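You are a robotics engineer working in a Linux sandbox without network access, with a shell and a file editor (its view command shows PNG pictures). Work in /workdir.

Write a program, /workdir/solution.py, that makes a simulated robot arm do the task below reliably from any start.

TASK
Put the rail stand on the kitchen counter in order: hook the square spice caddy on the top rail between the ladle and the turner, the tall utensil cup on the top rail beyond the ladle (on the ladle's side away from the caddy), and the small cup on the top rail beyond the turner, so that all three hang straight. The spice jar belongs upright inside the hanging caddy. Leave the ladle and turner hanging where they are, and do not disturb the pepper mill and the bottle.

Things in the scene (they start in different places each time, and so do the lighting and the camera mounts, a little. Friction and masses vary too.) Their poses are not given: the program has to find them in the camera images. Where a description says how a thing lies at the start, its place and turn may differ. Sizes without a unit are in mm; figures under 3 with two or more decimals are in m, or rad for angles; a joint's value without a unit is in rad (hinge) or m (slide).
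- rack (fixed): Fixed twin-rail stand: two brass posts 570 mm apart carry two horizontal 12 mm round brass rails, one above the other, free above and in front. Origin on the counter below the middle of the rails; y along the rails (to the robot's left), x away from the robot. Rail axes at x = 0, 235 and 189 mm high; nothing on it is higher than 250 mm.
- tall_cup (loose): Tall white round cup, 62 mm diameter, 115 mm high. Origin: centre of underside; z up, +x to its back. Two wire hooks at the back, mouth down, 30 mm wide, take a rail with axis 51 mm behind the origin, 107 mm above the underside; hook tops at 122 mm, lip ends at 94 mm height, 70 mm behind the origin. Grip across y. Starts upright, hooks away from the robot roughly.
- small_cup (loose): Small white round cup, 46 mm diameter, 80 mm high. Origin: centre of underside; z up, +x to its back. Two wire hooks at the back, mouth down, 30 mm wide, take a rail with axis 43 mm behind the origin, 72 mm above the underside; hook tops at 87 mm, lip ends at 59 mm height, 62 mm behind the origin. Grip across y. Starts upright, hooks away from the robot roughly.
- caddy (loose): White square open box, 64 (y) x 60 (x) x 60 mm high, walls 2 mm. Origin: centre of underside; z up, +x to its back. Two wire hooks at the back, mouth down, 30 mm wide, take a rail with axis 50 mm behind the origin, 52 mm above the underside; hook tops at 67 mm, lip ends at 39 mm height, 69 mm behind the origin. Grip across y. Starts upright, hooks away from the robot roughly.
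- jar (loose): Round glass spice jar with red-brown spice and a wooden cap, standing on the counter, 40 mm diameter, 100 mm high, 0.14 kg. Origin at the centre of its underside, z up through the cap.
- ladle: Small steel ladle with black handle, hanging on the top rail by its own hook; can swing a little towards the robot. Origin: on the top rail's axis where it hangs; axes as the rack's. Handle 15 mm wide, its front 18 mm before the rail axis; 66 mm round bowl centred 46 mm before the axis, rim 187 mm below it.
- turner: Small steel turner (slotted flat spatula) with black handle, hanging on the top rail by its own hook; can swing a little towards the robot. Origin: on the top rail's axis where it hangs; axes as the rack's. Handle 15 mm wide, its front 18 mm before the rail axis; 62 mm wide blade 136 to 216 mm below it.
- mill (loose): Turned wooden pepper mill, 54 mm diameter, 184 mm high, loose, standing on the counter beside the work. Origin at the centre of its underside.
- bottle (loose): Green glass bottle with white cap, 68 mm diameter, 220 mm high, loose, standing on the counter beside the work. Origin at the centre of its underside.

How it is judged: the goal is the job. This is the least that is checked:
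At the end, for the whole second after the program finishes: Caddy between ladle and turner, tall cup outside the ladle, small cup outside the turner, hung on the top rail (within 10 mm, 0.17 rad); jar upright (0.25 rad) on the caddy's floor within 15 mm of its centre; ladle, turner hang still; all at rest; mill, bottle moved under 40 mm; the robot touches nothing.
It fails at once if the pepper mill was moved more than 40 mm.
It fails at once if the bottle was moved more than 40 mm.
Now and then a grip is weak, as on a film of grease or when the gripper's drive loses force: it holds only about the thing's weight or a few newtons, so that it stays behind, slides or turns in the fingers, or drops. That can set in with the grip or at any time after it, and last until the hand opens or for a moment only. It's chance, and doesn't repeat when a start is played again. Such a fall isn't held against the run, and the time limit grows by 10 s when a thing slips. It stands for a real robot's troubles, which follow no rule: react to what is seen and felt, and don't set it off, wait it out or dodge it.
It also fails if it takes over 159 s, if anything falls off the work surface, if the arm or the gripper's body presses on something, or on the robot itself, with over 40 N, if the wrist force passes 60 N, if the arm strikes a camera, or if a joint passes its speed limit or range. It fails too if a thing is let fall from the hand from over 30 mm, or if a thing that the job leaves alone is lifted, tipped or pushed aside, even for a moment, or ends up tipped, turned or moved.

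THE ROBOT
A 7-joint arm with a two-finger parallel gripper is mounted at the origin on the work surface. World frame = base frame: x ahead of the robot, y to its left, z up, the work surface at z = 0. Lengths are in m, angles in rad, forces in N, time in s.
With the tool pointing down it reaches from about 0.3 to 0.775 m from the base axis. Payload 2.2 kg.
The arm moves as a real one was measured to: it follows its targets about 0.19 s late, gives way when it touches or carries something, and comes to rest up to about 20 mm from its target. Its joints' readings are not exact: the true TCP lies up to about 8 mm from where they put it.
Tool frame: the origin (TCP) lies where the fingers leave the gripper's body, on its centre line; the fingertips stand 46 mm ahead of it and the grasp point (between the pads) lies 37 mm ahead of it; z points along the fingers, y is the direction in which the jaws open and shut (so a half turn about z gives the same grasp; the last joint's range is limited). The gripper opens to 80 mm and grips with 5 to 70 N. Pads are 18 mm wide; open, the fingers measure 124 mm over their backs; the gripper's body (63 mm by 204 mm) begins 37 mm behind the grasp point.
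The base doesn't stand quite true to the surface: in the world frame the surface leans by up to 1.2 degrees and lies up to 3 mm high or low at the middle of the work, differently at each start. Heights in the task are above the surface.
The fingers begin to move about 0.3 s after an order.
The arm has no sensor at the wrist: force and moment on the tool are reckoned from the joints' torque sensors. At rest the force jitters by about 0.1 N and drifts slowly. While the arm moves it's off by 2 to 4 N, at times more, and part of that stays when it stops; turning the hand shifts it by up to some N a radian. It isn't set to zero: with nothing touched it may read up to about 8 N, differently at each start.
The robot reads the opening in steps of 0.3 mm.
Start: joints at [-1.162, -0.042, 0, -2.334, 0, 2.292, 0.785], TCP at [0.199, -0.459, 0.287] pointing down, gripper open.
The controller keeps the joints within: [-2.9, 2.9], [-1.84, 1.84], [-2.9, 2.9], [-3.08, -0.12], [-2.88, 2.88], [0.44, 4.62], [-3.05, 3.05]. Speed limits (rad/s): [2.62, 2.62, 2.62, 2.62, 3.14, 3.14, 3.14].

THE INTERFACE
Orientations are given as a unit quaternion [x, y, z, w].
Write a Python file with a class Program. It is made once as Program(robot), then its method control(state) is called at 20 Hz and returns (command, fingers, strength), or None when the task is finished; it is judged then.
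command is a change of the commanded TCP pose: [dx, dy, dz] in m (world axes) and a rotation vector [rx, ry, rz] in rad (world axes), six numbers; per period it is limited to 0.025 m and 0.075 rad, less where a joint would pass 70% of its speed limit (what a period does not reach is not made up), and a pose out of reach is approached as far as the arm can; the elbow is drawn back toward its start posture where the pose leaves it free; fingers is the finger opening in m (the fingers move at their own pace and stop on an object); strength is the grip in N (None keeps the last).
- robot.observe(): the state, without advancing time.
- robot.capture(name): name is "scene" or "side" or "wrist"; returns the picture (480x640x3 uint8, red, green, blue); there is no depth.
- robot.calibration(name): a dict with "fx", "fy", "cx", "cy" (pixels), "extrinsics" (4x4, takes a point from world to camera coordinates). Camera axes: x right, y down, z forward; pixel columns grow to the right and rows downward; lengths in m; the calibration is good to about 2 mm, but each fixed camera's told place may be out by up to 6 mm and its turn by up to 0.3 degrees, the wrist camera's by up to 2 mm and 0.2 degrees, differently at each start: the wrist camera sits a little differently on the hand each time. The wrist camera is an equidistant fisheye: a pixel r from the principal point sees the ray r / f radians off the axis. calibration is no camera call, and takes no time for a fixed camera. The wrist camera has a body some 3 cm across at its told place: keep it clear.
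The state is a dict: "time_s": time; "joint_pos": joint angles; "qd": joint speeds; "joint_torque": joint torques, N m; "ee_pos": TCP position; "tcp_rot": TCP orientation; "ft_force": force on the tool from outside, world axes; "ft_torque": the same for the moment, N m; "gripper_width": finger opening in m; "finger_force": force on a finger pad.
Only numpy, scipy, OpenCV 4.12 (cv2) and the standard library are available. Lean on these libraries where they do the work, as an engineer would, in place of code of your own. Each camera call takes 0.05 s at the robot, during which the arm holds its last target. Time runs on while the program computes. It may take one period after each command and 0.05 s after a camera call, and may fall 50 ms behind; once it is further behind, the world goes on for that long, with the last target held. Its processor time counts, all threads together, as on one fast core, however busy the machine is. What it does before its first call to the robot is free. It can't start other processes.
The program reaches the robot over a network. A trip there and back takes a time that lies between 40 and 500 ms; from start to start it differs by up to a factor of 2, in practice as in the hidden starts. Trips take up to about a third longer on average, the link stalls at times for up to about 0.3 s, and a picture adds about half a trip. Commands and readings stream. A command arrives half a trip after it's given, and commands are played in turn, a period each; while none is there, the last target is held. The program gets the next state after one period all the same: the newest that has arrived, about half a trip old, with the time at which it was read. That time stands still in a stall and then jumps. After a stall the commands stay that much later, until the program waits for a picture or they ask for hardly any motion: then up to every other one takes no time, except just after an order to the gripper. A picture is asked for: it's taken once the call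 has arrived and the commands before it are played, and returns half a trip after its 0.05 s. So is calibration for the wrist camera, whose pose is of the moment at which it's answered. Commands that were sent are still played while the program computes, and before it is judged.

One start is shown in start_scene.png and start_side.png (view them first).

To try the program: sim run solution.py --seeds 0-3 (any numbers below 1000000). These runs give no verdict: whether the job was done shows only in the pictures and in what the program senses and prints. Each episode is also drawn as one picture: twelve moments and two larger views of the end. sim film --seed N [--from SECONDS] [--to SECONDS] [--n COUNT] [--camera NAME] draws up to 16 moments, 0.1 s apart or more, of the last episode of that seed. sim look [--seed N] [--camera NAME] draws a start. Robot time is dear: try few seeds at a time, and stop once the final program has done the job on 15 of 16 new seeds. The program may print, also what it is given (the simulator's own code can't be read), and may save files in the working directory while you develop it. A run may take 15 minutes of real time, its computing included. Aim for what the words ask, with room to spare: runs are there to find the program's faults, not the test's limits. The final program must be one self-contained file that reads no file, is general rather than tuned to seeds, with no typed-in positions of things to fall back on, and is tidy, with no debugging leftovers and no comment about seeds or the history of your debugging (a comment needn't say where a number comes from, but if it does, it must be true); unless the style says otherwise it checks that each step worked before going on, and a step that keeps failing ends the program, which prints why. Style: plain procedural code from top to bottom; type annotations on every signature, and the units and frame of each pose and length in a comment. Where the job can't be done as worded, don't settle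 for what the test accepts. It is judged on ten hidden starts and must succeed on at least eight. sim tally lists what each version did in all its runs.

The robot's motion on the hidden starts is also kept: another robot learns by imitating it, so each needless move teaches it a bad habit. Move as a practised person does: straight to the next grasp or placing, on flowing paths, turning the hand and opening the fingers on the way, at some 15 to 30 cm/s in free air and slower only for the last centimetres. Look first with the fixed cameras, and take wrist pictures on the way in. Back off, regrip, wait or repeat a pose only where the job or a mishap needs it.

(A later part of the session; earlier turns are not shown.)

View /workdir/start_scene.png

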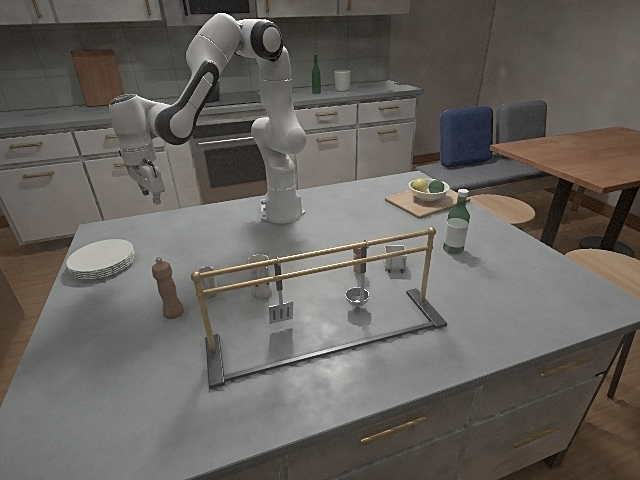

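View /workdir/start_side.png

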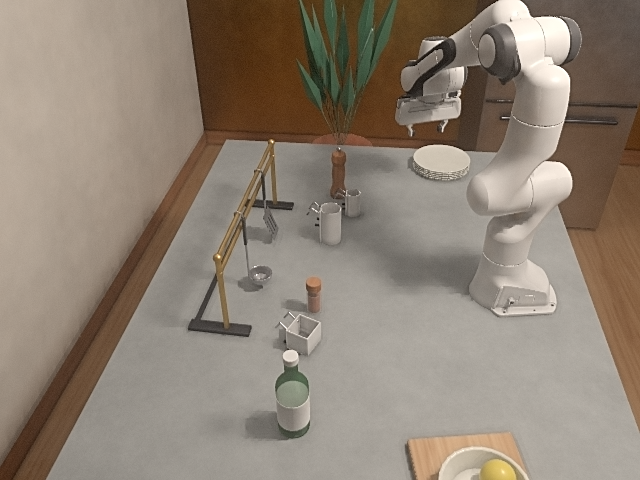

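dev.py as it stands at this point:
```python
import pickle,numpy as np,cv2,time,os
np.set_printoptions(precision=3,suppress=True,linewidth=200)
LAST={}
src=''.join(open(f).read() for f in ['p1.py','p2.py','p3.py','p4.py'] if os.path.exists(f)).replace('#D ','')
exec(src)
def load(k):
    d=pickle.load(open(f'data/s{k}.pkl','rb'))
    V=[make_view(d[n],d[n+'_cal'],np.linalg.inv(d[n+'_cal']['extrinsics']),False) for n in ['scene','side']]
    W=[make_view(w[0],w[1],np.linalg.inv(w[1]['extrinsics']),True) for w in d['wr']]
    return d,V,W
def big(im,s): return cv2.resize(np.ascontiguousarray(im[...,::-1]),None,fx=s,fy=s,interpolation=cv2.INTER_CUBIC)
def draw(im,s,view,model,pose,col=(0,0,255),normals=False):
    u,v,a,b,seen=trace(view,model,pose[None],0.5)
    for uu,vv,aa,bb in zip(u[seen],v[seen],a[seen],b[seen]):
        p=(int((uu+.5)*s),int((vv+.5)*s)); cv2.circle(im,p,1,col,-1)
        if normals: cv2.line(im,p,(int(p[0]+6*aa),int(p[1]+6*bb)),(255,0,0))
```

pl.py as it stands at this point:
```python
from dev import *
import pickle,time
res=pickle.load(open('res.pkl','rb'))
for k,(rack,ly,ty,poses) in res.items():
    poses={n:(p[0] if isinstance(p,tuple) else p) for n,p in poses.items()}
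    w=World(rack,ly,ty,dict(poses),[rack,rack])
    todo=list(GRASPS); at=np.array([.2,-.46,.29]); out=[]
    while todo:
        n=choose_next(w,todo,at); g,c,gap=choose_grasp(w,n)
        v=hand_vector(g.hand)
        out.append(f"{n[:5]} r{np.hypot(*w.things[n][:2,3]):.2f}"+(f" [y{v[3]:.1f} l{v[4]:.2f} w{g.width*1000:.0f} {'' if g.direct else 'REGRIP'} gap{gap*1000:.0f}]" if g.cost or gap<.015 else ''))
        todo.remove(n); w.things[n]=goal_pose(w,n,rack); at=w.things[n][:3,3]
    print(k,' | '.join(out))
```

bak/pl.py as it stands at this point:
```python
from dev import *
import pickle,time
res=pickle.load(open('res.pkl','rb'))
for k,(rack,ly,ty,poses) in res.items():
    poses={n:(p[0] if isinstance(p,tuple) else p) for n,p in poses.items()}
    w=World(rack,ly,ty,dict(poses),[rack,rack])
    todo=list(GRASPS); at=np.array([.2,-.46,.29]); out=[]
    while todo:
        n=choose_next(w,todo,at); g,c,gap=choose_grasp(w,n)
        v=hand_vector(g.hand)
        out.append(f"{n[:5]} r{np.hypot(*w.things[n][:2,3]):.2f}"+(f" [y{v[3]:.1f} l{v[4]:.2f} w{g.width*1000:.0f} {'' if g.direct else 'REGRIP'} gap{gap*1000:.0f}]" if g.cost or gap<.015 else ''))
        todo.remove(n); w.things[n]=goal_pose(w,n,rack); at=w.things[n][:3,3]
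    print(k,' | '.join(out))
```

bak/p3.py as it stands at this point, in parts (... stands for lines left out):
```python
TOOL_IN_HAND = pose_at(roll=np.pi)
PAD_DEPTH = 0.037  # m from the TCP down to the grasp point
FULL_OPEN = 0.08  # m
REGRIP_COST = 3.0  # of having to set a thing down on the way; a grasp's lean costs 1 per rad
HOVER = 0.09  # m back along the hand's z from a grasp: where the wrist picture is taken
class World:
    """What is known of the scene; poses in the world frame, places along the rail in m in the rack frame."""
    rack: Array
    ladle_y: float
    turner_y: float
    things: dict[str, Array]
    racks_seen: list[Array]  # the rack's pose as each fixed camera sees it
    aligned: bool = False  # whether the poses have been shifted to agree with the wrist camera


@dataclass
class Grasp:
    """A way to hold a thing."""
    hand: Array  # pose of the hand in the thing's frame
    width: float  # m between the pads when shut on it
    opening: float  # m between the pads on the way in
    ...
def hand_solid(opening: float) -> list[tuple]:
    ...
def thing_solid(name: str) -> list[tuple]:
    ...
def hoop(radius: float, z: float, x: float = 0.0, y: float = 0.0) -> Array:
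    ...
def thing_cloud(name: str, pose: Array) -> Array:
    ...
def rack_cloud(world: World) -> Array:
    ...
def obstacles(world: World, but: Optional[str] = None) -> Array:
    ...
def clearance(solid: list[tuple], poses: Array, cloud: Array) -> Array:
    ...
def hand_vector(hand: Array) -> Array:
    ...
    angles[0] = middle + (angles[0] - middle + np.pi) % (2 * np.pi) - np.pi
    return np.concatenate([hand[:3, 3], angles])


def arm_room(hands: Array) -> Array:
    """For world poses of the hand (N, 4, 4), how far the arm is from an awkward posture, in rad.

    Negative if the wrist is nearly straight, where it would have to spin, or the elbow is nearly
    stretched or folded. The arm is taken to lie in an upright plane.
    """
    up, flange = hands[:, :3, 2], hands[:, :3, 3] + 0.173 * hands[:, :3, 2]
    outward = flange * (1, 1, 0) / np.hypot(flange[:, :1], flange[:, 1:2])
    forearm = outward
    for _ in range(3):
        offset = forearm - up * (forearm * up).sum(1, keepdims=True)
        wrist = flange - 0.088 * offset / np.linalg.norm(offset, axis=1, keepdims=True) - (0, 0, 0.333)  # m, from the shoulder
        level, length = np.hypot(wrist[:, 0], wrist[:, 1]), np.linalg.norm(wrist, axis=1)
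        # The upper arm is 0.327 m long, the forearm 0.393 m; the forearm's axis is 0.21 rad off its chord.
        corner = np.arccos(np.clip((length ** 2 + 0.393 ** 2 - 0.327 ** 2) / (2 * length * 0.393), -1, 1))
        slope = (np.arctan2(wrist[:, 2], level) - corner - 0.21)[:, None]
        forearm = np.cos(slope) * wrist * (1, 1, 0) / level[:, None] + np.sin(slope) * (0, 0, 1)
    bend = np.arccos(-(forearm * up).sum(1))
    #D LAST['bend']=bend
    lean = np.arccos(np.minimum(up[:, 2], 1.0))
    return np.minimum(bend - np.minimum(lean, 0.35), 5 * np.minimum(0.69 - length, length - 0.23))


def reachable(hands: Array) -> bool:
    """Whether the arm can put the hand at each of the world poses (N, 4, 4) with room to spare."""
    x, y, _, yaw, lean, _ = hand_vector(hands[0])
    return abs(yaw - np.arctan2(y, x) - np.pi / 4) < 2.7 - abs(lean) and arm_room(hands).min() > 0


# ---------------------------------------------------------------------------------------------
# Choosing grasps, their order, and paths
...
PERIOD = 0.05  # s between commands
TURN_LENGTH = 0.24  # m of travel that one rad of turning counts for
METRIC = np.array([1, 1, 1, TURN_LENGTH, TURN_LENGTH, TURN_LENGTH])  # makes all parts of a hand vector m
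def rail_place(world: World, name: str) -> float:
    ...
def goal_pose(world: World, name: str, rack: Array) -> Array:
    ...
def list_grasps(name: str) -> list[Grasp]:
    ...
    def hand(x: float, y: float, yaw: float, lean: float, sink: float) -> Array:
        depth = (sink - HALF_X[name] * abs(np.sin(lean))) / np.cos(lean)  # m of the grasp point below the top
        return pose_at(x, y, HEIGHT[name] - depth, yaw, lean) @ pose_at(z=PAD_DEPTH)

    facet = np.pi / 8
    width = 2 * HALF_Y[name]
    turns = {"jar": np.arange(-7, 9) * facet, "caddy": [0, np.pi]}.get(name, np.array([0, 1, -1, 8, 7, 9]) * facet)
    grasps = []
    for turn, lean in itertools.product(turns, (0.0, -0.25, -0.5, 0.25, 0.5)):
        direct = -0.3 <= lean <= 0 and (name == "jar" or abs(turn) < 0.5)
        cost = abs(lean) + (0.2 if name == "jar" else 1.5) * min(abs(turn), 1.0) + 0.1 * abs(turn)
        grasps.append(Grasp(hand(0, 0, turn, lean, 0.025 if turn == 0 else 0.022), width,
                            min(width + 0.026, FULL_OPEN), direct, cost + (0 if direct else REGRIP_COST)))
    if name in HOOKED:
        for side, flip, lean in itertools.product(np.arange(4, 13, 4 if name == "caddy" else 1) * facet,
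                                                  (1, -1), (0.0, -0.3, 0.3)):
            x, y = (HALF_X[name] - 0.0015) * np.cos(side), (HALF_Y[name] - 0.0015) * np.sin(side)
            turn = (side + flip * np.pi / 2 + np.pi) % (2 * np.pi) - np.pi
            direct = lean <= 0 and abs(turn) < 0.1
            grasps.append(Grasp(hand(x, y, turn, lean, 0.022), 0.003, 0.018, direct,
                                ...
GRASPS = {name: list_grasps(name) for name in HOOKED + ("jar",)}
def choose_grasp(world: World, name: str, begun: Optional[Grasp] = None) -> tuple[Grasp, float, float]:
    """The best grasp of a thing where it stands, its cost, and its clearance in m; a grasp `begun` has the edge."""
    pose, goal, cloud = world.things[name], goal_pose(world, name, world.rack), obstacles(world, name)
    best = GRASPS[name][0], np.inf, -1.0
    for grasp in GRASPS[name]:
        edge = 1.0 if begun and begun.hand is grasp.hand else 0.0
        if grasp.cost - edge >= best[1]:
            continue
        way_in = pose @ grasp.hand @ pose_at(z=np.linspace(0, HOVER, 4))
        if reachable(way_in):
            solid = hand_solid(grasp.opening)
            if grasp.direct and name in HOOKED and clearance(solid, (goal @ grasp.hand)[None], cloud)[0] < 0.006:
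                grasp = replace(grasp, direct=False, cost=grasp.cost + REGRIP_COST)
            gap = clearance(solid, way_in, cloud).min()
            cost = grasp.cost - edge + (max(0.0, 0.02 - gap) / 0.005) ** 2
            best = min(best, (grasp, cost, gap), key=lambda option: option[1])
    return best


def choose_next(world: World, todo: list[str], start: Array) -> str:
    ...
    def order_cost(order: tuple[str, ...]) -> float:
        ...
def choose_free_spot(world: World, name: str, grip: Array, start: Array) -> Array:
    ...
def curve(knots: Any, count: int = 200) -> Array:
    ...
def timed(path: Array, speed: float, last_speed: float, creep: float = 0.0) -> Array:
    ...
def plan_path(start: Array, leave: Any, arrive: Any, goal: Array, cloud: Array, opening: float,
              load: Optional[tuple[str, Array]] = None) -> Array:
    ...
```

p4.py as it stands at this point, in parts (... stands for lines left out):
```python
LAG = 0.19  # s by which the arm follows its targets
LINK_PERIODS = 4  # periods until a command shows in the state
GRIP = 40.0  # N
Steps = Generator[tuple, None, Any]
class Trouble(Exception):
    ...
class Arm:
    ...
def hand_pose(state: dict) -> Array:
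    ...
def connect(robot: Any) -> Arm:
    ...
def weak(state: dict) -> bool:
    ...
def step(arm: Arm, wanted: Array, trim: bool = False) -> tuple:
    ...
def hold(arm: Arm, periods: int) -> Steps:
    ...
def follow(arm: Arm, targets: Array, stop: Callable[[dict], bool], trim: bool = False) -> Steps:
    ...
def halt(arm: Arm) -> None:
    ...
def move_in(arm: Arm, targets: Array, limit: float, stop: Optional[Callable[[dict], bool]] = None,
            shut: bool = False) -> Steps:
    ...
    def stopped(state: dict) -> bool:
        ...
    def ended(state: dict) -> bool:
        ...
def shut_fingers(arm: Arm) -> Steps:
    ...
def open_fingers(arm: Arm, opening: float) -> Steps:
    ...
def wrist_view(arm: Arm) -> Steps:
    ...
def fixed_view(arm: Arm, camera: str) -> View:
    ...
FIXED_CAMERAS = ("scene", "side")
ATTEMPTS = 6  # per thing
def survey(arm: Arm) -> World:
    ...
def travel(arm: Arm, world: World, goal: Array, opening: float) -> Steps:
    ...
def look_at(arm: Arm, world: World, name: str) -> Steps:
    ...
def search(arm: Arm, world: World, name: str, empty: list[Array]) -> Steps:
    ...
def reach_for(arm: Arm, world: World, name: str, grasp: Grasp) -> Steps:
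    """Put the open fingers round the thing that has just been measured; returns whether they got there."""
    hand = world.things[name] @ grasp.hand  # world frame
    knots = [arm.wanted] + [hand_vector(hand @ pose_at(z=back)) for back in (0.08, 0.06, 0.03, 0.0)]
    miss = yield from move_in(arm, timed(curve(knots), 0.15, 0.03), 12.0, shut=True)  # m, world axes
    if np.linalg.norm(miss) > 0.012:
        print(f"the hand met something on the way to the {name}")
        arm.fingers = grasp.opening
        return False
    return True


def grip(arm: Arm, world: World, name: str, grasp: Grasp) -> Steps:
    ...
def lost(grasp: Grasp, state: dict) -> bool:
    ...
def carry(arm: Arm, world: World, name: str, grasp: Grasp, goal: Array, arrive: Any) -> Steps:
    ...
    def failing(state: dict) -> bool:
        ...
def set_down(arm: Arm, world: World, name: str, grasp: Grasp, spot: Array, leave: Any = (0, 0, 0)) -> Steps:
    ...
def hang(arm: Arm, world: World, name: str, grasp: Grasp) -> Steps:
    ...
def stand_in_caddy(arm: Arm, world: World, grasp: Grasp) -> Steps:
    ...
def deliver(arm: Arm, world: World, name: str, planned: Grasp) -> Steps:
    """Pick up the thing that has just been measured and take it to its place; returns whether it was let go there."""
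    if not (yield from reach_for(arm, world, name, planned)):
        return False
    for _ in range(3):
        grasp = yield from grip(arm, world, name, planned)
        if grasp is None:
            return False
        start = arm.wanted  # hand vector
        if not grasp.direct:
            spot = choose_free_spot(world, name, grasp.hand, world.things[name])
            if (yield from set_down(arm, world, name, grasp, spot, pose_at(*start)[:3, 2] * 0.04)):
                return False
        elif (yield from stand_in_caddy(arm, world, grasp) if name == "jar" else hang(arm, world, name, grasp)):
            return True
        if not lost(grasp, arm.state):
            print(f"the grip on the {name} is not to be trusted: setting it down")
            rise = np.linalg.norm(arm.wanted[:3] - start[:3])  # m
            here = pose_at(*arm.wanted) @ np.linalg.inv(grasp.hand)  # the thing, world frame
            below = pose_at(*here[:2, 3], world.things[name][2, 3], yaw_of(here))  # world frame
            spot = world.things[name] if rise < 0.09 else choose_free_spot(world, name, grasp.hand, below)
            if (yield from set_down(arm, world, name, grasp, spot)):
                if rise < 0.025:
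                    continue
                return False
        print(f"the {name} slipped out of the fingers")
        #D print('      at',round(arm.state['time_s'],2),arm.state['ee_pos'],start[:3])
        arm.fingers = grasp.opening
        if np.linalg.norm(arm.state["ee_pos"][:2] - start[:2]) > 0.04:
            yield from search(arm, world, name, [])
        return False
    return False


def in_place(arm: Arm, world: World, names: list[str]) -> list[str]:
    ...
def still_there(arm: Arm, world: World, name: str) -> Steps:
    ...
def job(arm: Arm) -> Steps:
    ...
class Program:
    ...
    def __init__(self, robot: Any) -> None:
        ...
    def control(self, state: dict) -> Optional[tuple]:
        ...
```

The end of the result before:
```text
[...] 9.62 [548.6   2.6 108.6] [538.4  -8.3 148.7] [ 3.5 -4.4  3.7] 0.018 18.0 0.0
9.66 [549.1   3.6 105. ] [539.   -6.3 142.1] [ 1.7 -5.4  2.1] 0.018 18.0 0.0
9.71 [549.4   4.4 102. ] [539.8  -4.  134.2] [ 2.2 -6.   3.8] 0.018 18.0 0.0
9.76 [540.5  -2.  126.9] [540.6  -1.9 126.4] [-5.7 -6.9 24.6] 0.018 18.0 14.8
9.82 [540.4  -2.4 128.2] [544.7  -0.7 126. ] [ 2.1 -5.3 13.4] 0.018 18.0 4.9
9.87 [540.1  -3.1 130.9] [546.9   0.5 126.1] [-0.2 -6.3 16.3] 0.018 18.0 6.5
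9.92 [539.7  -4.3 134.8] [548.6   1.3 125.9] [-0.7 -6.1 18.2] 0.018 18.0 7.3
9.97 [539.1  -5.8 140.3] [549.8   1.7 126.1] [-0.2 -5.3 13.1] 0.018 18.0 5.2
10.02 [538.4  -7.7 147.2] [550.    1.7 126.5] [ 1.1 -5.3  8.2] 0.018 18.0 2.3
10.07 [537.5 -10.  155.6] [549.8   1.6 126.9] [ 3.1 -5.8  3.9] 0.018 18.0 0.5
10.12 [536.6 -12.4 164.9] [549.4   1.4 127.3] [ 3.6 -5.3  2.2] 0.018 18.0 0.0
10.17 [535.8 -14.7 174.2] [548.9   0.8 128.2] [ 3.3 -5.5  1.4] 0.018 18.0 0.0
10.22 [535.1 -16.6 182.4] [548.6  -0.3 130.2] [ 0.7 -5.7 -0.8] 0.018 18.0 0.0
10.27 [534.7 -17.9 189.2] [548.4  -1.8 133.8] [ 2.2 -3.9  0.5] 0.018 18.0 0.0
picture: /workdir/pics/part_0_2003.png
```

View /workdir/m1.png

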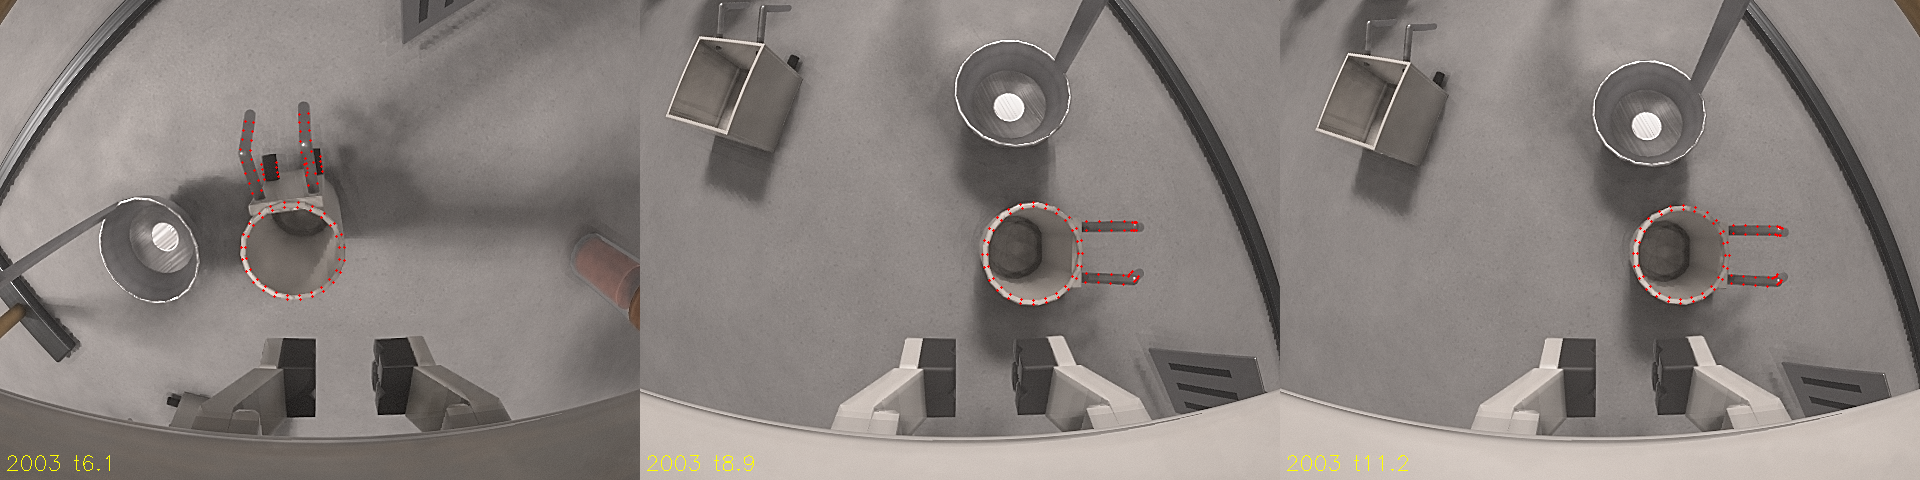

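```bash
cd /workdir && export OMP_NUM_THREADS=1 && cat > trk.py <<'E'
from dev import *
import glob
np.set_printoptions(precision=1)
rows=[]
for f in sorted(glob.glob('rec/s*.pkl')):
    R=pickle.load(open(f,'rb'));L=R['log']
    T=np.array([l[0]['time_s'] for l in L]);P=np.array([l[0]['ee_pos'] for l in L]);W=np.array([l[1] for l in L]);S=np.array([l[2] for l in L]);F=np.array([l[3] for l in L])
    for i,cam,n,pose,rack in R['show']:
        if R['pics'][i][0]!='wrist' or pose[2,3]>.05: continue
        t=R['pics'][i][2]['time_s'];a=np.searchsorted(T,t-1e-6)
        b=a
        while b<len(L) and b<a+50 and F[b]>0: b+=1
        if b>=len(L) or F[b]>0 or a+3>b: continue
        p0=R['pics'][i][2]['ee_pos'];rest=(p0-S[a-1,:3])
        goal=W[b-1,:3];up=pose_at(*W[b-1])[:3,2]
        d=(P[a:b+12]-goal);h=d@up
        k=np.argmax(h<0.034);e=d[k]-h[k]*up
        rest_now=P[min(b+14,len(P)-1)]-S[min(b+10,len(P)-1),:3]
        used=(W-S)[a+k-5,:3]
        rows.append(np.r_[e[:2],rest[:2],(P[a+k]-S[a+k-5,:3])[:2],used[:2],(goal-p0)[:2]]*1000)
        print(f[4:-4],n[:5],'entry',e[:2]*1000,'rest',rest*1000,'droop used',used[:2]*1000,'move',(goal-p0)[:2]*1000)
r=np.array(rows);print(len(r),'entry mean',r[:,:2].mean(0),'sd',r[:,:2].std(0),'max',np.abs(r[:,:2]).max(0))
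raw=r[:,:2]+r[:,6:8]
print('raw',raw.mean(0),raw.std(0))
for ax in (0,1):
    A=np.c_[np.ones(len(r)),r[:,2+ax],np.clip(r[:,8+ax],-15,15)];c=np.linalg.lstsq(A,raw[:,ax],rcond=None)[0];print(ax,np.round(c,2).tolist(),(raw[:,ax]-A@c).std())
E
python3 trk.py
```

```text
s0 tall_ entry [-4.2 -1.8] rest [-6.2 -1.1 -2.4] droop used [-3.3 -0.3] move [ 16.3 -11.3]
s0 small entry [-0.1 -0.1] rest [-2.9  2.5 -2.7] droop used [-2.7  1.4] move [-0.8 -4. ]
s0 caddy entry [-1.5 -0.6] rest [ 0.3 -0.2 -1.6] droop used [-1.6 -0.8] move [-4.4  6.2]
s0 jar entry [ 1.1 -0. ] rest [-4.1  2.9 -1. ] droop used [-2.7  1.9] move [-2.7 -0.9]
s1 caddy entry [-4.9 -0.7] rest [-5.7 -1.8 -2. ] droop used [-3.  -0.8] move [14.8  1.1]
s1 jar entry [-0.8  0.5] rest [-0.6 -3.2 -0.7] droop used [-1.8 -2.1] move [-8.6  6.5]
s1 tall_ entry [ 0.1 -0.4] rest [-4.6 -2.7 -3.3] droop used [-2.  -0.8] move [3.9 5.5]
s1 small entry [-0.9  4.7] rest [-1.1  6.3 -2.4] droop used [-7.6  2. ] move [35.5 -6.3]
s1 small entry [-1.6 -0.5] rest [-3.5  3.6 -3. ] droop used [-1.9  2.8] move [-1.1  1.1]
s100 tall_ entry [-4.4  1.1] rest [-5.   4.8 -2.1] droop used [-2.5  2.3] move [  7.7 -15.6]
s100 small entry [-2.  -1.6] rest [ 0.3  0.9 -0.3] droop used [-0.7 -0.1] move [-2.4  2.2]
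s100 caddy entry [-3.4  3.5] rest [-5.1  2.9 -0.8] droop used [-5.2  0.2] move [21.5 12.1]
s100 jar entry [-0.5 -0.9] rest [ 1.2 -2.3 -0.2] droop used [-1.1 -1. ] move [-10.   14.9]
s101 tall_ entry [-1.2 -0.9] rest [-4.5  4.2 -2.3] droop used [-2.2  2.3] move [ -1.4 -11.6]
s101 small entry [-5.5  3.2] rest [ 0.6  0.9 -0.5] droop used [-2.  -0.5] move [-4.8 -0.2]
s101 caddy entry [-2.4 -3.1] rest [-4.8 -0.4 -2.1] droop used [-4.3 -0.4] move [ 3.4 10.1]
s101 jar entry [  0.7 -17.3] rest [-9.9  4.8 18.6] droop used [-8.6 -6.2] move [56.5 39.4]
s101 jar entry [-2.7 -0.1] rest [ -0.8 -19.3  19. ] droop used [ -2.2 -17.7] move [-13.9   2.4]
s102 small entry [-4.1  2.1] rest [-3.8  4.6 -0.7] droop used [-2.   2.6] move [ 3.3 -5.9]
s102 caddy entry [-5.4 -1.3] rest [-1.7  2.1 -0.5] droop used [-1.9  1.2] move [4.6 2.8]
s102 jar entry [-0.8 10.3] rest [-2.8  7.5  6.4] droop used [-5.   0.1] move [ 55.6 -15.9]
s102 tall_ entry [-2.7 -3.8] rest [-2.3  0.5  7. ] droop used [-1.3  2.6] move [ 8.  11.8]
s103 tall_ entry [-4.   0.3] rest [-5.6  2.9 -1.7] droop used [-2.5  1.5] move [ 7.8 -5.8]
s103 small entry [-1.1 -1.3] rest [-2.6  0.2 -1.5] droop used [-2.5 -0.2] move [2.7 2.1]
s103 caddy entry [-2.   2.7] rest [-1.2 -1.8  1.5] droop used [-1.5 -0.7] move [-4.8  2.1]
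s103 jar entry [-0.1 -3.1] rest [-0.6 -3.   0.6] droop used [-1.5 -0.1] move [0.8 8.3]
s104 tall_ entry [-4.3  2.1] rest [-4.   5.  -2.6] droop used [-2.   2.8] move [  7.9 -10. ]
s104 small entry [-5.8 -3.4] rest [ 0.2 -0.  -0.4] droop used [-1.4 -0.3] move [ 1.8 12.9]
s104 caddy entry [-2.7  3.8] rest [-5.4  0.6 -0.9] droop used [-6.  -0.5] move [23.  17.2]
s104 jar entry [-0.1  0.3] rest [ 1.7 -3.1 -1.3] droop used [-0.9 -1.9] move [-4.3  9.5]
s105 tall_ entry [-0.  -1.7] rest [-5.4 -2.4 -2.3] droop used [-1.3 -0. ] move [14.2 -5.6]
s105 caddy entry [-0.8  0.9] rest [-2.9  3.5 -3.2] droop used [-3.3  1.8] move [ 0.1 -2.2]
s105 jar entry [2.1 0.7] rest [-4.   3.6 -2.6] droop used [-3.6  1.1] move [ 1.2 -1.3]
s105 small entry [-4.5 -1.6] rest [-4.7 -4.2 -1.9] droop used [-2.6 -1.7] move [4.5 9.4]
s106 small entry [-5.   0.5] rest [-6.7 -0.4 -2.2] droop used [-3.3 -0.3] move [ 9.8 -3.7]
s106 tall_ entry [2.2 0.6] rest [-3.5  1.1 -2.8] droop used [-2.9  0.2] move [-2.9 -5.4]
s106 caddy entry [-4.4 -2.1] rest [-3.8 -5.5 -3.2] droop used [-3.2 -2.3] move [5.1 8.4]
s106 jar entry [0.5 0.7] rest [-1.8  1.6 -0.4] droop used [-2.1  0.9] move [-2.4  0.1]
s107 tall_ entry [-0.5 -1.3] rest [-6.2  0.3 -2.2] droop used [-3.1  0.1] move [ 4.8 -3. ]
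s107 caddy entry [-2.5  1.4] rest [ 1.9  1.8 -1. ] droop used [0.  0.9] move [-4.8  5. ]
s107 small entry [-2.3 -1.1] rest [ 0.1 -2.4 -4. ] droop used [-1.2 -0.3] move [1.6 5.4]
s107 jar entry [-0.6 -1.2] rest [ 0.5 -2.4  0.2] droop used [-0.5 -1.9] move [1.5 5.8]
s14 caddy entry [-5.4 -2.4] rest [-5.6  1.6 -0.2] droop used [-2.8  0.9] move [ 5.7 -9.7]
s14 small entry [-1.  -1.7] rest [-0.9 -1.9 -2.8] droop used [-1.7 -0.7] move [-2.6  3.8]
s14 tall_ entry [-0.7  0.3] rest [ 2.   1.9 -2.4] droop used [0.5 1.3] move [-7.7 -2.9]
s14 jar entry [-6.1 -2.2] rest [-1.1 -3.  -5.8] droop used [-1.5 -1.3] move [-3.1 17.3]
s15 small entry [-5.2 -1.6] rest [-5.9  1.8 -0.7] droop used [-2.9  1. ] move [14.  -7.4]
s15 caddy entry [-4.1 -0.6] rest [-4.8 -1.1 -4.5] droop used [-4.  -0.9] move [13.7 -0.2]
s15 jar entry [2.2 0. ] rest [-4.6  0.4 -2.4] droop used [-3.5 -0. ] move [1.4 2.7]
s15 tall_ entry [-0.1 -0.4] rest [-1.9  3.1 -4.9] droop used [-0.7  1.1] move [-3.9 -3.7]
s16 tall_ entry [-1.7 -0.5] rest [-0.2  1.2 -0.6] droop used [-0.   0.7] move [-5.9 -5.6]
s16 small entry [-3.   3.7] rest [-2.8  3.5 -1.9] droop used [-5.5  2. ] move [23.2 -1.7]
s16 caddy entry [-5. -3.] rest [-0.2 -0.9  0.6] droop used [-1.9 -0.8] move [ 0.5 12.3]
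s16 caddy entry [-7.2 -3.5] rest [-0.6 -0.9  0. ] droop used [ 0.4 -0.3] move [9.4 3.1]
s16 jar entry [-0.7 -2. ] rest [-2.7  0.4 -2.5] droop used [-2.9 -0.2] move [7.  7.2]
s17 small entry [-2.7  3.5] rest [-5.7 -0.7 -0.5] droop used [-7.9 -2.5] move [47.5 14. ]
s17 caddy entry [-3.4 -4.1] rest [-2.5 -4.6 -1.8] droop used [-3.  -1.4] move [ 3.1 12.9]
s17 jar entry [-0.7 -0.8] rest [-4.6 -2.7 -1.4] droop used [-3.1 -1.1] move [4.6 9.2]
s17 tall_ entry [-2.1  5.4] rest [-3.8  3.5 -1.5] droop used [-4.7  1.6] move [26.4 -2.2]
s18 caddy entry [-5.2 -1.5] rest [-6.3  0.4 -1.5] droop used [-3.  0.] move [  9.2 -10.7]
s18 jar entry [-0.4 -0.8] rest [-0.2 -1.4 -4.5] droop used [-1.4  0.3] move [-6.5 10.2]
s18 tall_ entry [0.3 0.3] rest [-1.3  4.7 -2.5] droop used [-0.7  1.8] move [-2.7 -6.4]
s18 small entry [-2.4 -2.5] rest [-4.4 -1.6 -1.3] droop used [-3.3 -0.5] move [3.4 3.6]
s2 small entry [-4.2  2.9] rest [-4.5  3.1 -2.3] droop used [-2.2  1.8] move [ -8.1 -22.3]
s2 caddy entry [-4.2 -1.4] rest [-4.  -4.  -2.4] droop used [-3.5 -1.5] move [ 9.6 14.9]
s2 jar entry [-4.1 -0.9] rest [-4.8 -2.9 -1.6] droop used [-3.7 -1. ] move [ 6.6 15.3]
s2 tall_ entry [-3.8  1.8] rest [ 0.8  3.  -2.2] droop used [-0.6 -0.4] move [-0.9 -6.8]
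s3 tall_ entry [-1.1  0.9] rest [-0.2 -0.  -1.7] droop used [-0.  -0.1] move [-2.1 -4.9]
s3 caddy entry [-5.4  3.5] rest [-4.8 -1.6 -4.4] droop used [-2.2  1.2] move [7.6 9.6]
s3 small entry [-3.3 -2.2] rest [-0.8  2.6  1. ] droop used [-1.5  1.7] move [3.9 2.8]
s3 jar entry [-2.5 -2.7] rest [ 0.3 -0.4  0.2] droop used [-0.4 -0.9] move [3.3 7.9]
s4 small entry [-4.6  1.6] rest [-4.5  4.8 -1.8] droop used [-2.2  2. ] move [  7.9 -15.1]
s4 tall_ entry [ 0.8 -0.8] rest [-4.  -2.7 -4.7] droop used [-2.8 -2.7] move [ 3.5 -0.9]
s4 caddy entry [-4.1  5.3] rest [-0.6  2.3 -0.6] droop used [-4.5 -0.2] move [19.8  9.4]
s4 jar entry [-1.5  1.5] rest [ 1.2  2.7 -0.2] droop used [-0.7  1.6] move [-4.2 -2.5]
s5 caddy entry [-4.   2.4] rest [-3.9  5.  -1.4] droop used [-1.8  2.5] move [  7.8 -12.7]
s5 tall_ entry [-0.7  0.1] rest [ 0.2 -0.  -2.4] droop used [-0.5  0. ] move [-1.2  3. ]
s5 jar entry [-0.9 -2. ] rest [-2.4 -4.3 -3.1] droop used [-4.3 -1.6] move [-8.3 17.9]
s5 small entry [-3.4  1.8] rest [ 0.2  0.8 -2.3] droop used [0.2 0.2] move [-1.5  2.3]
s6 small entry [-5.5  2.7] rest [-3.7  2.9 -5.2] droop used [-1.5  1.6] move [ 8.9 -7.1]
s6 small entry [-1.5 -0.4] rest [-1.7 -1.3 -1. ] droop used [-1.8  0.6] move [-6.3  5. ]
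s6 caddy entry [-1.5  0.8] rest [-1.4 -0.9 -2.6] droop used [-1.5 -0.1] move [0.8 1.6]
s6 tall_ entry [ 0.4 -1.5] rest [ 0.6 -2.5 -1.3] droop used [-1.2 -0.3] move [-2.1  8.9]
s6 jar entry [-1.3 -2.7] rest [ 0.9 -2.3 -0.6] droop used [-0.5 -1.7] move [-6.   6.2]
84 entry mean [-2.3 -0.2] sd [2.1 3.1] max [ 7.2 17.3]
raw [-4.7 -0.3] [2.7 4.4]
0 [-3.63, 0.18, -0.21] 1.9906947435373274
1 [-0.24, 0.65, -0.11] 3.389815558020384
```

```bash
cd /workdir && export OMP_NUM_THREADS=1 && cat > trk2.py <<'E'
from dev import *
import glob
np.set_printoptions(precision=2)
rows=[];prof=[]
for f in sorted(glob.glob('rec/s*.pkl')):
    if f[5:-4] in('101','102'): continue
    R=pickle.load(open(f,'rb'));L=R['log']
    T=np.array([l[0]['time_s'] for l in L]);P=np.array([l[0]['ee_pos'] for l in L]);W=np.array([l[1] for l in L]);S=np.array([l[2] for l in L]);F=np.array([l[3] for l in L])
    for i,cam,n,pose,rack in R['show']:
        if R['pics'][i][0]!='wrist' or pose[2,3]>.05: continue
        t=R['pics'][i][2]['time_s'];a=np.searchsorted(T,t-1e-6)
        b=a
        while b<len(L) and b<a+50 and F[b]>0: b+=1
        if b>=len(L) or F[b]>0 or a+3>b: continue
        p0=R['pics'][i][2]['ee_pos'];rest=(p0-S[a-1,:3])
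        goal=W[b-1,:3];up=pose_at(*W[b-1])[:3,2]
        Q=pose_at(yaw=np.arctan2(goal[1],goal[0]))[:3,:3]
        d=(P[a:b+12]-goal);h=d@up
        k=np.argmax(h<0.034);e=d[k]-h[k]*up
        D=(W-S)[a:b+12]; D=D-(D[:,:3]@up)[:,None]*np.r_[up,0,0,0]
        used=D[k-7:k-3,:3].mean(0)
        prof.append([((d[j]-h[j]*up)@Q)[:2]*1000 for j in [np.argmax(h<x) for x in (.06,.05,.04,.034,.025,.015,.008)]])
        rows.append(np.r_[(e@Q)[:2],(rest@Q)[:2],(used@Q)[:2],((goal-p0-up*((goal-p0)@up))@Q)[:2],np.hypot(*goal[:2])-.5,goal[2]-.1,k/1000]*1000)
r=np.array(rows);print(len(r),'entry mean',r[:,:2].mean(0),'sd',r[:,:2].std(0),'max',np.abs(r[:,:2]).max(0),'k',r[:,10].mean())
print(np.mean(prof,0).T,np.std(prof,0).T,sep='\n')
for ax in (0,1):
  for cols in ([2+ax],[2+ax,6+ax],[2+ax,6+ax,8,9]):
    A=np.c_[np.ones(len(r)),r[:,cols]];c=np.linalg.lstsq(A,r[:,ax],rcond=None)[0];print(ax,np.round(c,3).tolist(),(r[:,ax]-A@c).std())
E
python3 trk2.py
```

```text
75 entry mean [-2.67 -0.1 ] sd [2.24 1.46] max [7.99 3.63] k 17.586666666666666
[[-1.12 -1.73 -2.31 -2.67 -3.22 -3.79 -3.92]
 [ 0.25  0.09 -0.   -0.1  -0.22 -0.3  -0.34]]
[[3.27 2.63 2.32 2.24 2.13 1.82 1.56]
 [1.63 1.62 1.49 1.46 1.41 1.34 1.27]]
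0 [-2.103, 0.18] 2.194030915247115
0 [-2.362, -0.064, -0.153] 1.992457638132908
0 [-2.408, -0.07, -0.137, -0.007, 0.048] 1.7261957072155807
1 [-0.086, 0.161] 1.4357188075958642
1 [-0.098, 0.245, 0.03] 1.41877269627078
1 [-0.192, 0.238, 0.028, 0.006, -0.008] 1.3695683332417241
```

```bash
cd /workdir && export OMP_NUM_THREADS=1 && cat > opt.py <<'E'
from dev import *
import sys
R=pickle.load(open(f'rec/s{sys.argv[1]}.pkl','rb'));name=sys.argv[2]
class Rb:
    i=0
    def calibration(s,n): return R[n]
    def capture(s,n): return next(p[1] for p in R['pics'] if p[0]==n)
class A: robot=Rb()
w=survey(A)
p=next(s[3] for s in R['show'] if s[2]==name)
sh=pose_at(*(p-w.things[name])[:2,3]);w.rack=sh@w.rack;w.things={k:sh@v for k,v in w.things.items()};w.things[name]=p
print('rack',w.rack[:3,3],yaw_of(w.rack),w.ladle_y,w.turner_y,'thing in rack',(np.linalg.inv(w.rack)@p)[:3,3],yaw_of(p))
cl=obstacles(w,name);o=[]
for g in GRASPS[name]:
    way=p@g.hand@pose_at(z=np.linspace(0,HOVER,4));gap=clearance(hand_solid(g.opening),way,cl).min()
    o.append((g.cost+(max(0,.02-gap)/.005)**2,reachable(way),hand_vector(g.hand),g.width,g.direct,gap))
for x in sorted(o,key=lambda x:x[0])[:25]: print('%.1f'%x[0],*x[1:5],round(x[5],3))
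E
python3 opt.py 2003 small_cup
```

```text
rack [ 0.663 -0.015  0.   ] 0.10235544082767065 0.10400000000000001 -0.108 thing in rack [-0.087  0.031 -0.005] -0.4036211735550172
2.3 False [-0.011 -0.021  0.099  0.    -0.3    0.   ] 0.003 True 0.023
5.5 False [-0.018 -0.016  0.099 -0.393 -0.3    0.   ] 0.003 False 0.019
5.5 False [-0.024 -0.002  0.099 -5.105 -0.3    0.   ] 0.003 False 0.032
5.6 False [-0.021 -0.011  0.099 -1.571  0.3    0.   ] 0.003 False 0.02
5.6 True [-0.022 -0.011  0.099 -4.712 -0.3    0.   ] 0.003 False 0.02
5.7 False [-0.024 -0.002  0.099 -1.963  0.3    0.   ] 0.003 False 0.032
5.9 True [-0.    -0.021  0.095 -3.142  0.     0.   ] 0.003 False 0.018
5.9 False [-0.011 -0.021  0.099 -3.142  0.3    0.   ] 0.003 False 0.023
5.9 False [-0.018 -0.016  0.099 -3.534  0.3    0.   ] 0.003 False 0.019
6.0 True [-0.015  0.015  0.095  3.927  0.     0.   ] 0.003 False 0.016
6.4 False [-0.023  0.007  0.099  0.785 -0.3    0.   ] 0.003 False 0.015
6.8 False [-0.023  0.007  0.099  3.927  0.3    0.   ] 0.003 False 0.015
7.9 False [-0.02   0.008  0.095  4.32   0.     0.   ] 0.003 False 0.012
8.2 True [-0.    -0.021  0.095  0.     0.     0.   ] 0.003 True 0.008
9.9 True [-0.02   0.008  0.095  1.178  0.     0.   ] 0.003 False 0.009
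11.9 False [-0.016 -0.007  0.1    0.393 -0.5    0.   ] 0.046 False 0.006
13.1 False [-0.016 -0.007  0.1   -2.749  0.5    0.   ] 0.046 False 0.006
13.7 False [-0.018  0.016  0.099  0.393 -0.3    0.   ] 0.003 False 0.006
13.7 True [-0.023 -0.007  0.099 -0.785 -0.3    0.   ] 0.003 False 0.006
14.0 False [-0.008 -0.004  0.099  0.393 -0.25   0.   ] 0.046 True 0.002
14.1 True [-0.023 -0.007  0.099 -3.927  0.3    0.   ] 0.003 False 0.006
14.2 False [-0.018  0.016  0.099  3.534  0.3    0.   ] 0.003 False 0.006
14.8 True [-0.008  0.02   0.095  3.534  0.     0.   ] 0.003 False 0.005
14.9 True [-0.008 -0.02   0.095 -0.393  0.     0.   ] 0.003 False 0.004
15.4 True [-0.008 -0.02   0.095 -3.534  0.     0.   ] 0.003 False 0.004
```

```bash
cd /workdir && export OMP_NUM_THREADS=1 && sed -i "s/    #D LAST\['bend'\]=bend/    #D LAST['bend']=bend; LAST['fa']=forearm/" p3.py && cat > sing.py <<'E'
from dev import *
import glob
np.set_printoptions(precision=2)
for f in sorted(glob.glob('rec/s*.pkl')):
    R=pickle.load(open(f,'rb'));L=R['log']
    T=np.array([l[0]['time_s'] for l in L]);W=np.array([l[1] for l in L]);Q=np.array([l[0]['joint_pos'] for l in L]);QD=np.array([l[0]['qd'] for l in L])
    H=pose_at(*W.T);arm_room(H);fa=LAST['fa'];up=H[:,:3,2]
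    side=np.cross([0,0,1],fa);side/=np.linalg.norm(side,axis=1,keepdims=True)
    out=(up*side).sum(1);inp=(up*np.cross(fa,side)).sum(1)
    lean=np.arccos(np.minimum(up[:,2],1))
    lab,n=ndimage.label((inp<.35)&(lean>.12))
    for k in range(1,n+1):
        I=np.where(lab==k)[0];j=I[np.argmin(inp[I]-1.2*abs(out[I]))];J=slice(I[0],I[-1]+12)
        print(f[4:-4],'t%.1f'%T[j],'lean %.2f in %.2f out %.2f'%(lean[j],inp[j],out[j]),'q5 max %.2f q3 %.2f'%(abs(Q[J,4]).max(),abs(Q[J,2]).max()),'qd',abs(QD[J]).max(0))
E
python3 sing.py
```

```text
s1 t37.3 lean 0.51 in -0.11 out -0.19 q5 max 1.25 q3 0.53 qd [0.81 0.67 1.   0.65 1.89 1.1  1.6 ]
s100 t24.4 lean 0.25 in 0.15 out -0.17 q5 max 0.53 q3 0.21 qd [0.34 0.76 0.19 0.48 0.85 0.57 1.59]
s101 t14.7 lean 0.25 in 0.02 out -0.15 q5 max 0.74 q3 0.32 qd [0.33 0.74 0.24 0.34 1.81 0.74 1.69]
s101 t23.7 lean 0.25 in 0.03 out 0.11 q5 max 0.36 q3 0.23 qd [0.53 0.75 0.56 0.31 0.98 0.85 0.83]
s101 t37.8 lean 0.50 in -0.07 out 0.28 q5 max 1.59 q3 0.50 qd [1.   0.61 0.65 0.37 2.18 0.8  2.25]
s102 t25.1 lean 0.50 in 0.16 out -0.41 q5 max 1.03 q3 0.24 qd [0.34 0.82 0.21 1.28 2.16 1.44 1.96]
s102 t29.8 lean 0.50 in 0.34 out -0.05 q5 max 0.08 q3 0.23 qd [0.12 0.42 0.08 0.2  0.05 0.32 0.  ]
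s104 t26.7 lean 0.25 in 0.05 out -0.15 q5 max 0.70 q3 0.24 qd [0.31 0.83 0.31 0.97 1.05 0.81 1.67]
s16 t14.7 lean 0.25 in 0.12 out -0.08 q5 max 0.33 q3 0.40 qd [0.28 0.81 0.35 0.68 0.58 0.91 0.76]
s17 t7.0 lean 0.50 in -0.12 out -0.25 q5 max 1.68 q3 0.36 qd [0.77 0.77 0.36 0.53 1.23 0.43 1.46]
s17 t34.7 lean 0.25 in 0.17 out -0.15 q5 max 0.73 q3 0.33 qd [0.18 0.94 0.52 0.68 0.71 0.3  0.85]
s2 t35.0 lean 0.25 in 0.29 out -0.22 q5 max 0.55 q3 0.11 qd [0.11 0.57 0.19 0.06 0.26 0.45 0.47]
s2003 t9.7 lean 0.30 in 0.31 out -0.27 q5 max 0.46 q3 0.27 qd [0.09 0.43 0.05 0.13 0.07 0.37 0.06]
s2003 t12.1 lean 0.30 in 0.31 out -0.27 q5 max 0.47 q3 0.24 qd [0.12 0.41 0.05 0.14 0.03 0.37 0.  ]
s3 t18.1 lean 0.30 in 0.07 out 0.13 q5 max 0.40 q3 0.37 qd [0.59 0.85 0.62 0.74 0.84 0.86 1.01]
s4 t25.4 lean 0.25 in 0.20 out -0.17 q5 max 0.50 q3 0.20 qd [0.41 0.78 0.18 0.47 0.5  0.37 1.23]
s5 t23.5 lean 0.25 in 0.30 out 0.16 q5 max 0.40 q3 0.14 qd [0.38 0.64 0.3  0.42 0.54 0.38 0.63]
```

```bash
cd /workdir && export OMP_NUM_THREADS=1 && python3 - <<'E'
def sub(f,*pairs):
    s=open(f).read()
    for a,b in pairs:
        assert s.count(a)>=1,(f,a)
        s=s.replace(a,b)
    open(f,'w').write(s)
s=open('p3.py').read()
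a=s.index('    bend = np.arccos(-(forearm');b=s.index('\n\ndef reachable')
s=s[:a]+'''    sideways = np.cross((0, 0, 1), forearm) / np.cos(slope)
    bend, skew = (up * np.cross(forearm, sideways)).sum(1), (up * sideways).sum(1)  # in that plane, and out of it
    return np.minimum(bend - np.abs(skew) + 0.06, 5 * np.minimum(0.69 - length, length - 0.23))
'''+s[b:]
open('p3.py','w').write(s)
sub('p3.py',
('''    Negative if the wrist is nearly straight, where it would have to spin, or the elbow is nearly
    stretched or folded. The arm is taken to lie in an upright plane.''','''    Negative if a nearly straight wrist would have to spin to lean the hand, or if the elbow is nearly
    stretched or folded. The arm is taken to lie in an upright plane.'''),
('0.003, 0.018, direct','0.003, 0.026, direct'),
('''    aligned: bool = False  # whether the poses have been shifted to agree with the wrist camera
''','''    aligned: bool = False  # whether the poses have been shifted to agree with the wrist camera
    missed: list[Array] = field(default_factory=list)  # the `hand` of each grasp that ran into something
'''),
('''        edge = 1.0 if begun and begun.hand is grasp.hand else 0.0
''','''        edge = (begun is not None and begun.hand is grasp.hand) - sum(hand is grasp.hand for hand in world.missed)
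'''),
('''its clearance in m; a grasp `begun` has the edge."""''','''its clearance in m.

    A grasp `begun` has the edge, and one that has missed loses it.
    """'''))
sub('p4.py',
('''    knots = [arm.wanted] + [hand_vector(hand @ pose_at(z=back)) for back in (0.08, 0.06, 0.03, 0.0)]
''','''    # On the way down the arm strays some 3 mm toward its base: aim as much further out.
    outward = pose_at(*0.003 * hand[:2, 3] / np.linalg.norm(hand[:2, 3]))  # world frame
    way_in = [outward @ hand @ pose_at(z=back) for back in (0.08, 0.06, 0.03)] + [hand]  # world frame
    knots = [arm.wanted] + [hand_vector(pose) for pose in way_in]
'''),
('''        arm.fingers = grasp.opening
        return False
    return True''','''        arm.fingers = grasp.opening
        world.missed.append(grasp.hand)
        return False
    return True'''))
E
python3 pl.py; python3 opt.py 2003 small_cup | head -8; python3 - <<'E'
from dev import *
res=pickle.load(open('res.pkl','rb'))
print(np.array([[*r[0][:2,3],yaw_of(r[0])] for r in res.values()]).T)
for n in GRASPS:
    P=np.array([(np.linalg.inv(r[0])@r[3][n])[:2,3] for r in res.values()]);print(n,np.sort(P[:,0]))
    print('   x',np.sort([r[3][n][0,3] for r in res.values()]))
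E
```

```text
0 tall_ r0.51 | small r0.53 | caddy r0.45 | jar r0.43
1 caddy r0.51 | jar r0.42 | tall_ r0.54 | small r0.60 [y1.6 l0.00 w3 REGRIP gap33]
2 small r0.52 | caddy r0.59 [y0.0 l0.00 w64  gap14] | jar r0.50 | tall_ r0.51 [y6.3 l-0.25 w62  gap25]
3 tall_ r0.48 | caddy r0.58 [y0.0 l0.00 w3  gap17] | small r0.45 | jar r0.50
4 small r0.51 | tall_ r0.68 [y0.4 l0.00 w62  gap18] | caddy r0.55 [y6.3 l-0.25 w64  gap25] | jar r0.45
5 caddy r0.49 | tall_ r0.53 | jar r0.58 | small r0.53
6 small r0.67 [y0.4 l0.00 w46  gap10] | caddy r0.54 | tall_ r0.53 | jar r0.42
7 caddy r0.51 | tall_ r0.48 | jar r0.54 | small r0.54 [y0.4 l0.00 w46  gap18]
8 tall_ r0.43 | small r0.43 | caddy r0.53 | jar r0.44
9 tall_ r0.47 | caddy r0.43 | jar r0.57 | small r0.50
10 small r0.50 | tall_ r0.53 | caddy r0.53 | jar r0.47
11 tall_ r0.51 | caddy r0.50 | small r0.48 | jar r0.56
12 small r0.57 | tall_ r0.52 | caddy r0.44 | jar r0.62
13 caddy r0.45 [y0.0 l0.00 w3  gap21] | tall_ r0.56 | jar r0.48 | small r0.57
14 caddy r0.43 | small r0.46 | tall_ r0.53 | jar r0.67 [y-0.8 l0.00 w40  gap33]
15 small r0.45 | caddy r0.60 [y0.0 l0.00 w3  gap29] | jar r0.49 [y0.4 l0.00 w40  gap27] | tall_ r0.60
16 tall_ r0.46 | small r0.56 [y6.3 l-0.25 w46  gap24] | caddy r0.44 | jar r0.47 [y0.4 l0.00 w40  gap22]
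17 small r0.50 [y5.9 l-0.25 w46  gap8] | caddy r0.51 | jar r0.42 | tall_ r0.49 [y6.3 l-0.25 w62  gap31]
18 caddy r0.48 [y0.0 l0.00 w3  gap20] | jar r0.51 | tall_ r0.49 | small r0.48
19 small r0.52 | caddy r0.55 | tall_ r0.52 | jar r0.52
20 small r0.43 | tall_ r0.54 | caddy r0.47 | jar r0.64 [y-0.8 l0.00 w40  gap21]
21 caddy r0.52 | small r0.56 | tall_ r0.59 | jar r0.51
22 tall_ r0.53 | caddy r0.54 | jar r0.47 [y5.5 l-0.25 w40  gap28] | small r0.42
23 tall_ r0.45 | caddy r0.52 | jar r0.48 | small r0.46
rack [ 0.663 -0.015  0.   ] 0.10235544082767065 0.10400000000000001 -0.108 thing in rack [-0.087  0.031 -0.005] -0.4036211735550172
2.3 True [-0.011 -0.021  0.099  0.    -0.3    0.   ] 0.003 True 0.023
5.5 True [-0.018 -0.016  0.099 -0.393 -0.3    0.   ] 0.003 False 0.019
5.5 True [-0.024 -0.002  0.099 -5.105 -0.3    0.   ] 0.003 False 0.032
5.6 False [-0.021 -0.011  0.099 -1.571  0.3    0.   ] 0.003 False 0.02
5.6 True [-0.022 -0.011  0.099 -4.712 -0.3    0.   ] 0.003 False 0.02
5.7 False [-0.024 -0.002  0.099 -1.963  0.3    0.   ] 0.003 False 0.032
5.9 True [-0.    -0.021  0.095 -3.142  0.     0.   ] 0.003 False 0.018
[[ 0.68   0.658  0.686  0.685  0.694  0.706  0.691  0.684  0.597  0.694  0.692  0.639  0.703  0.645  0.611  0.625  0.626  0.562  0.617  0.709  0.651  0.69   0.636  0.62 ]
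 [-0.07  -0.009 -0.111 -0.022  0.031 -0.003 -0.088  0.011 -0.054 -0.002 -0.099 -0.049  0.002 -0.021 -0.113  0.118  0.04  -0.103 -0.089 -0.049  0.066 -0.031 -0.     0.086]
 [-0.096  0.091 -0.077  0.019 -0.078 -0.043 -0.032 -0.051  0.057  0.059 -0.071 -0.09  -0.061 -0.05   0.076 -0.095 -0.026 -0.025 -0.085 -0.084  0.001 -0.082  0.03  -0.074]]
tall_cup [-0.345 -0.308 -0.278 -0.277 -0.23  -0.221 -0.218 -0.214 -0.209 -0.203 -0.193 -0.189 -0.187 -0.183 -0.182 -0.162 -0.161 -0.153 -0.148 -0.143 -0.132 -0.132 -0.114 -0.066]
   x [0.315 0.345 0.397 0.411 0.416 0.418 0.43  0.431 0.441 0.458 0.467 0.467 0.473 0.478 0.483 0.5   0.506 0.509 0.519 0.52  0.522 0.523 0.536 0.559]
small_cup [-0.313 -0.27  -0.257 -0.24  -0.24  -0.236 -0.236 -0.234 -0.224 -0.224 -0.218 -0.215 -0.2   -0.196 -0.195 -0.178 -0.172 -0.164 -0.155 -0.155 -0.14  -0.128 -0.122 -0.069]
   x [0.367 0.397 0.399 0.408 0.415 0.415 0.42  0.421 0.434 0.436 0.442 0.443 0.455 0.458 0.467 0.485 0.493 0.497 0.497 0.503 0.523 0.534 0.554 0.566]
caddy [-0.342 -0.313 -0.312 -0.296 -0.281 -0.268 -0.249 -0.2   -0.197 -0.194 -0.192 -0.186 -0.177 -0.176 -0.175 -0.171 -0.161 -0.153 -0.151 -0.149 -0.141 -0.14  -0.134 -0.128]
   x [0.335 0.376 0.381 0.381 0.382 0.393 0.413 0.417 0.423 0.428 0.44  0.44  0.449 0.479 0.482 0.501 0.501 0.505 0.509 0.515 0.526 0.529 0.536 0.548]
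jar [-0.327 -0.307 -0.304 -0.302 -0.285 -0.284 -0.283 -0.26  -0.249 -0.235 -0.232 -0.228 -0.211 -0.205 -0.178 -0.177 -0.177 -0.168 -0.165 -0.154 -0.126 -0.122 -0.106 -0.003]
   x [0.359 0.371 0.374 0.38  0.391 0.403 0.413 0.413 0.414 0.424 0.424 0.433 0.438 0.449 0.453 0.455 0.459 0.47  0.478 0.507 0.529 0.545 0.56  0.573]
```

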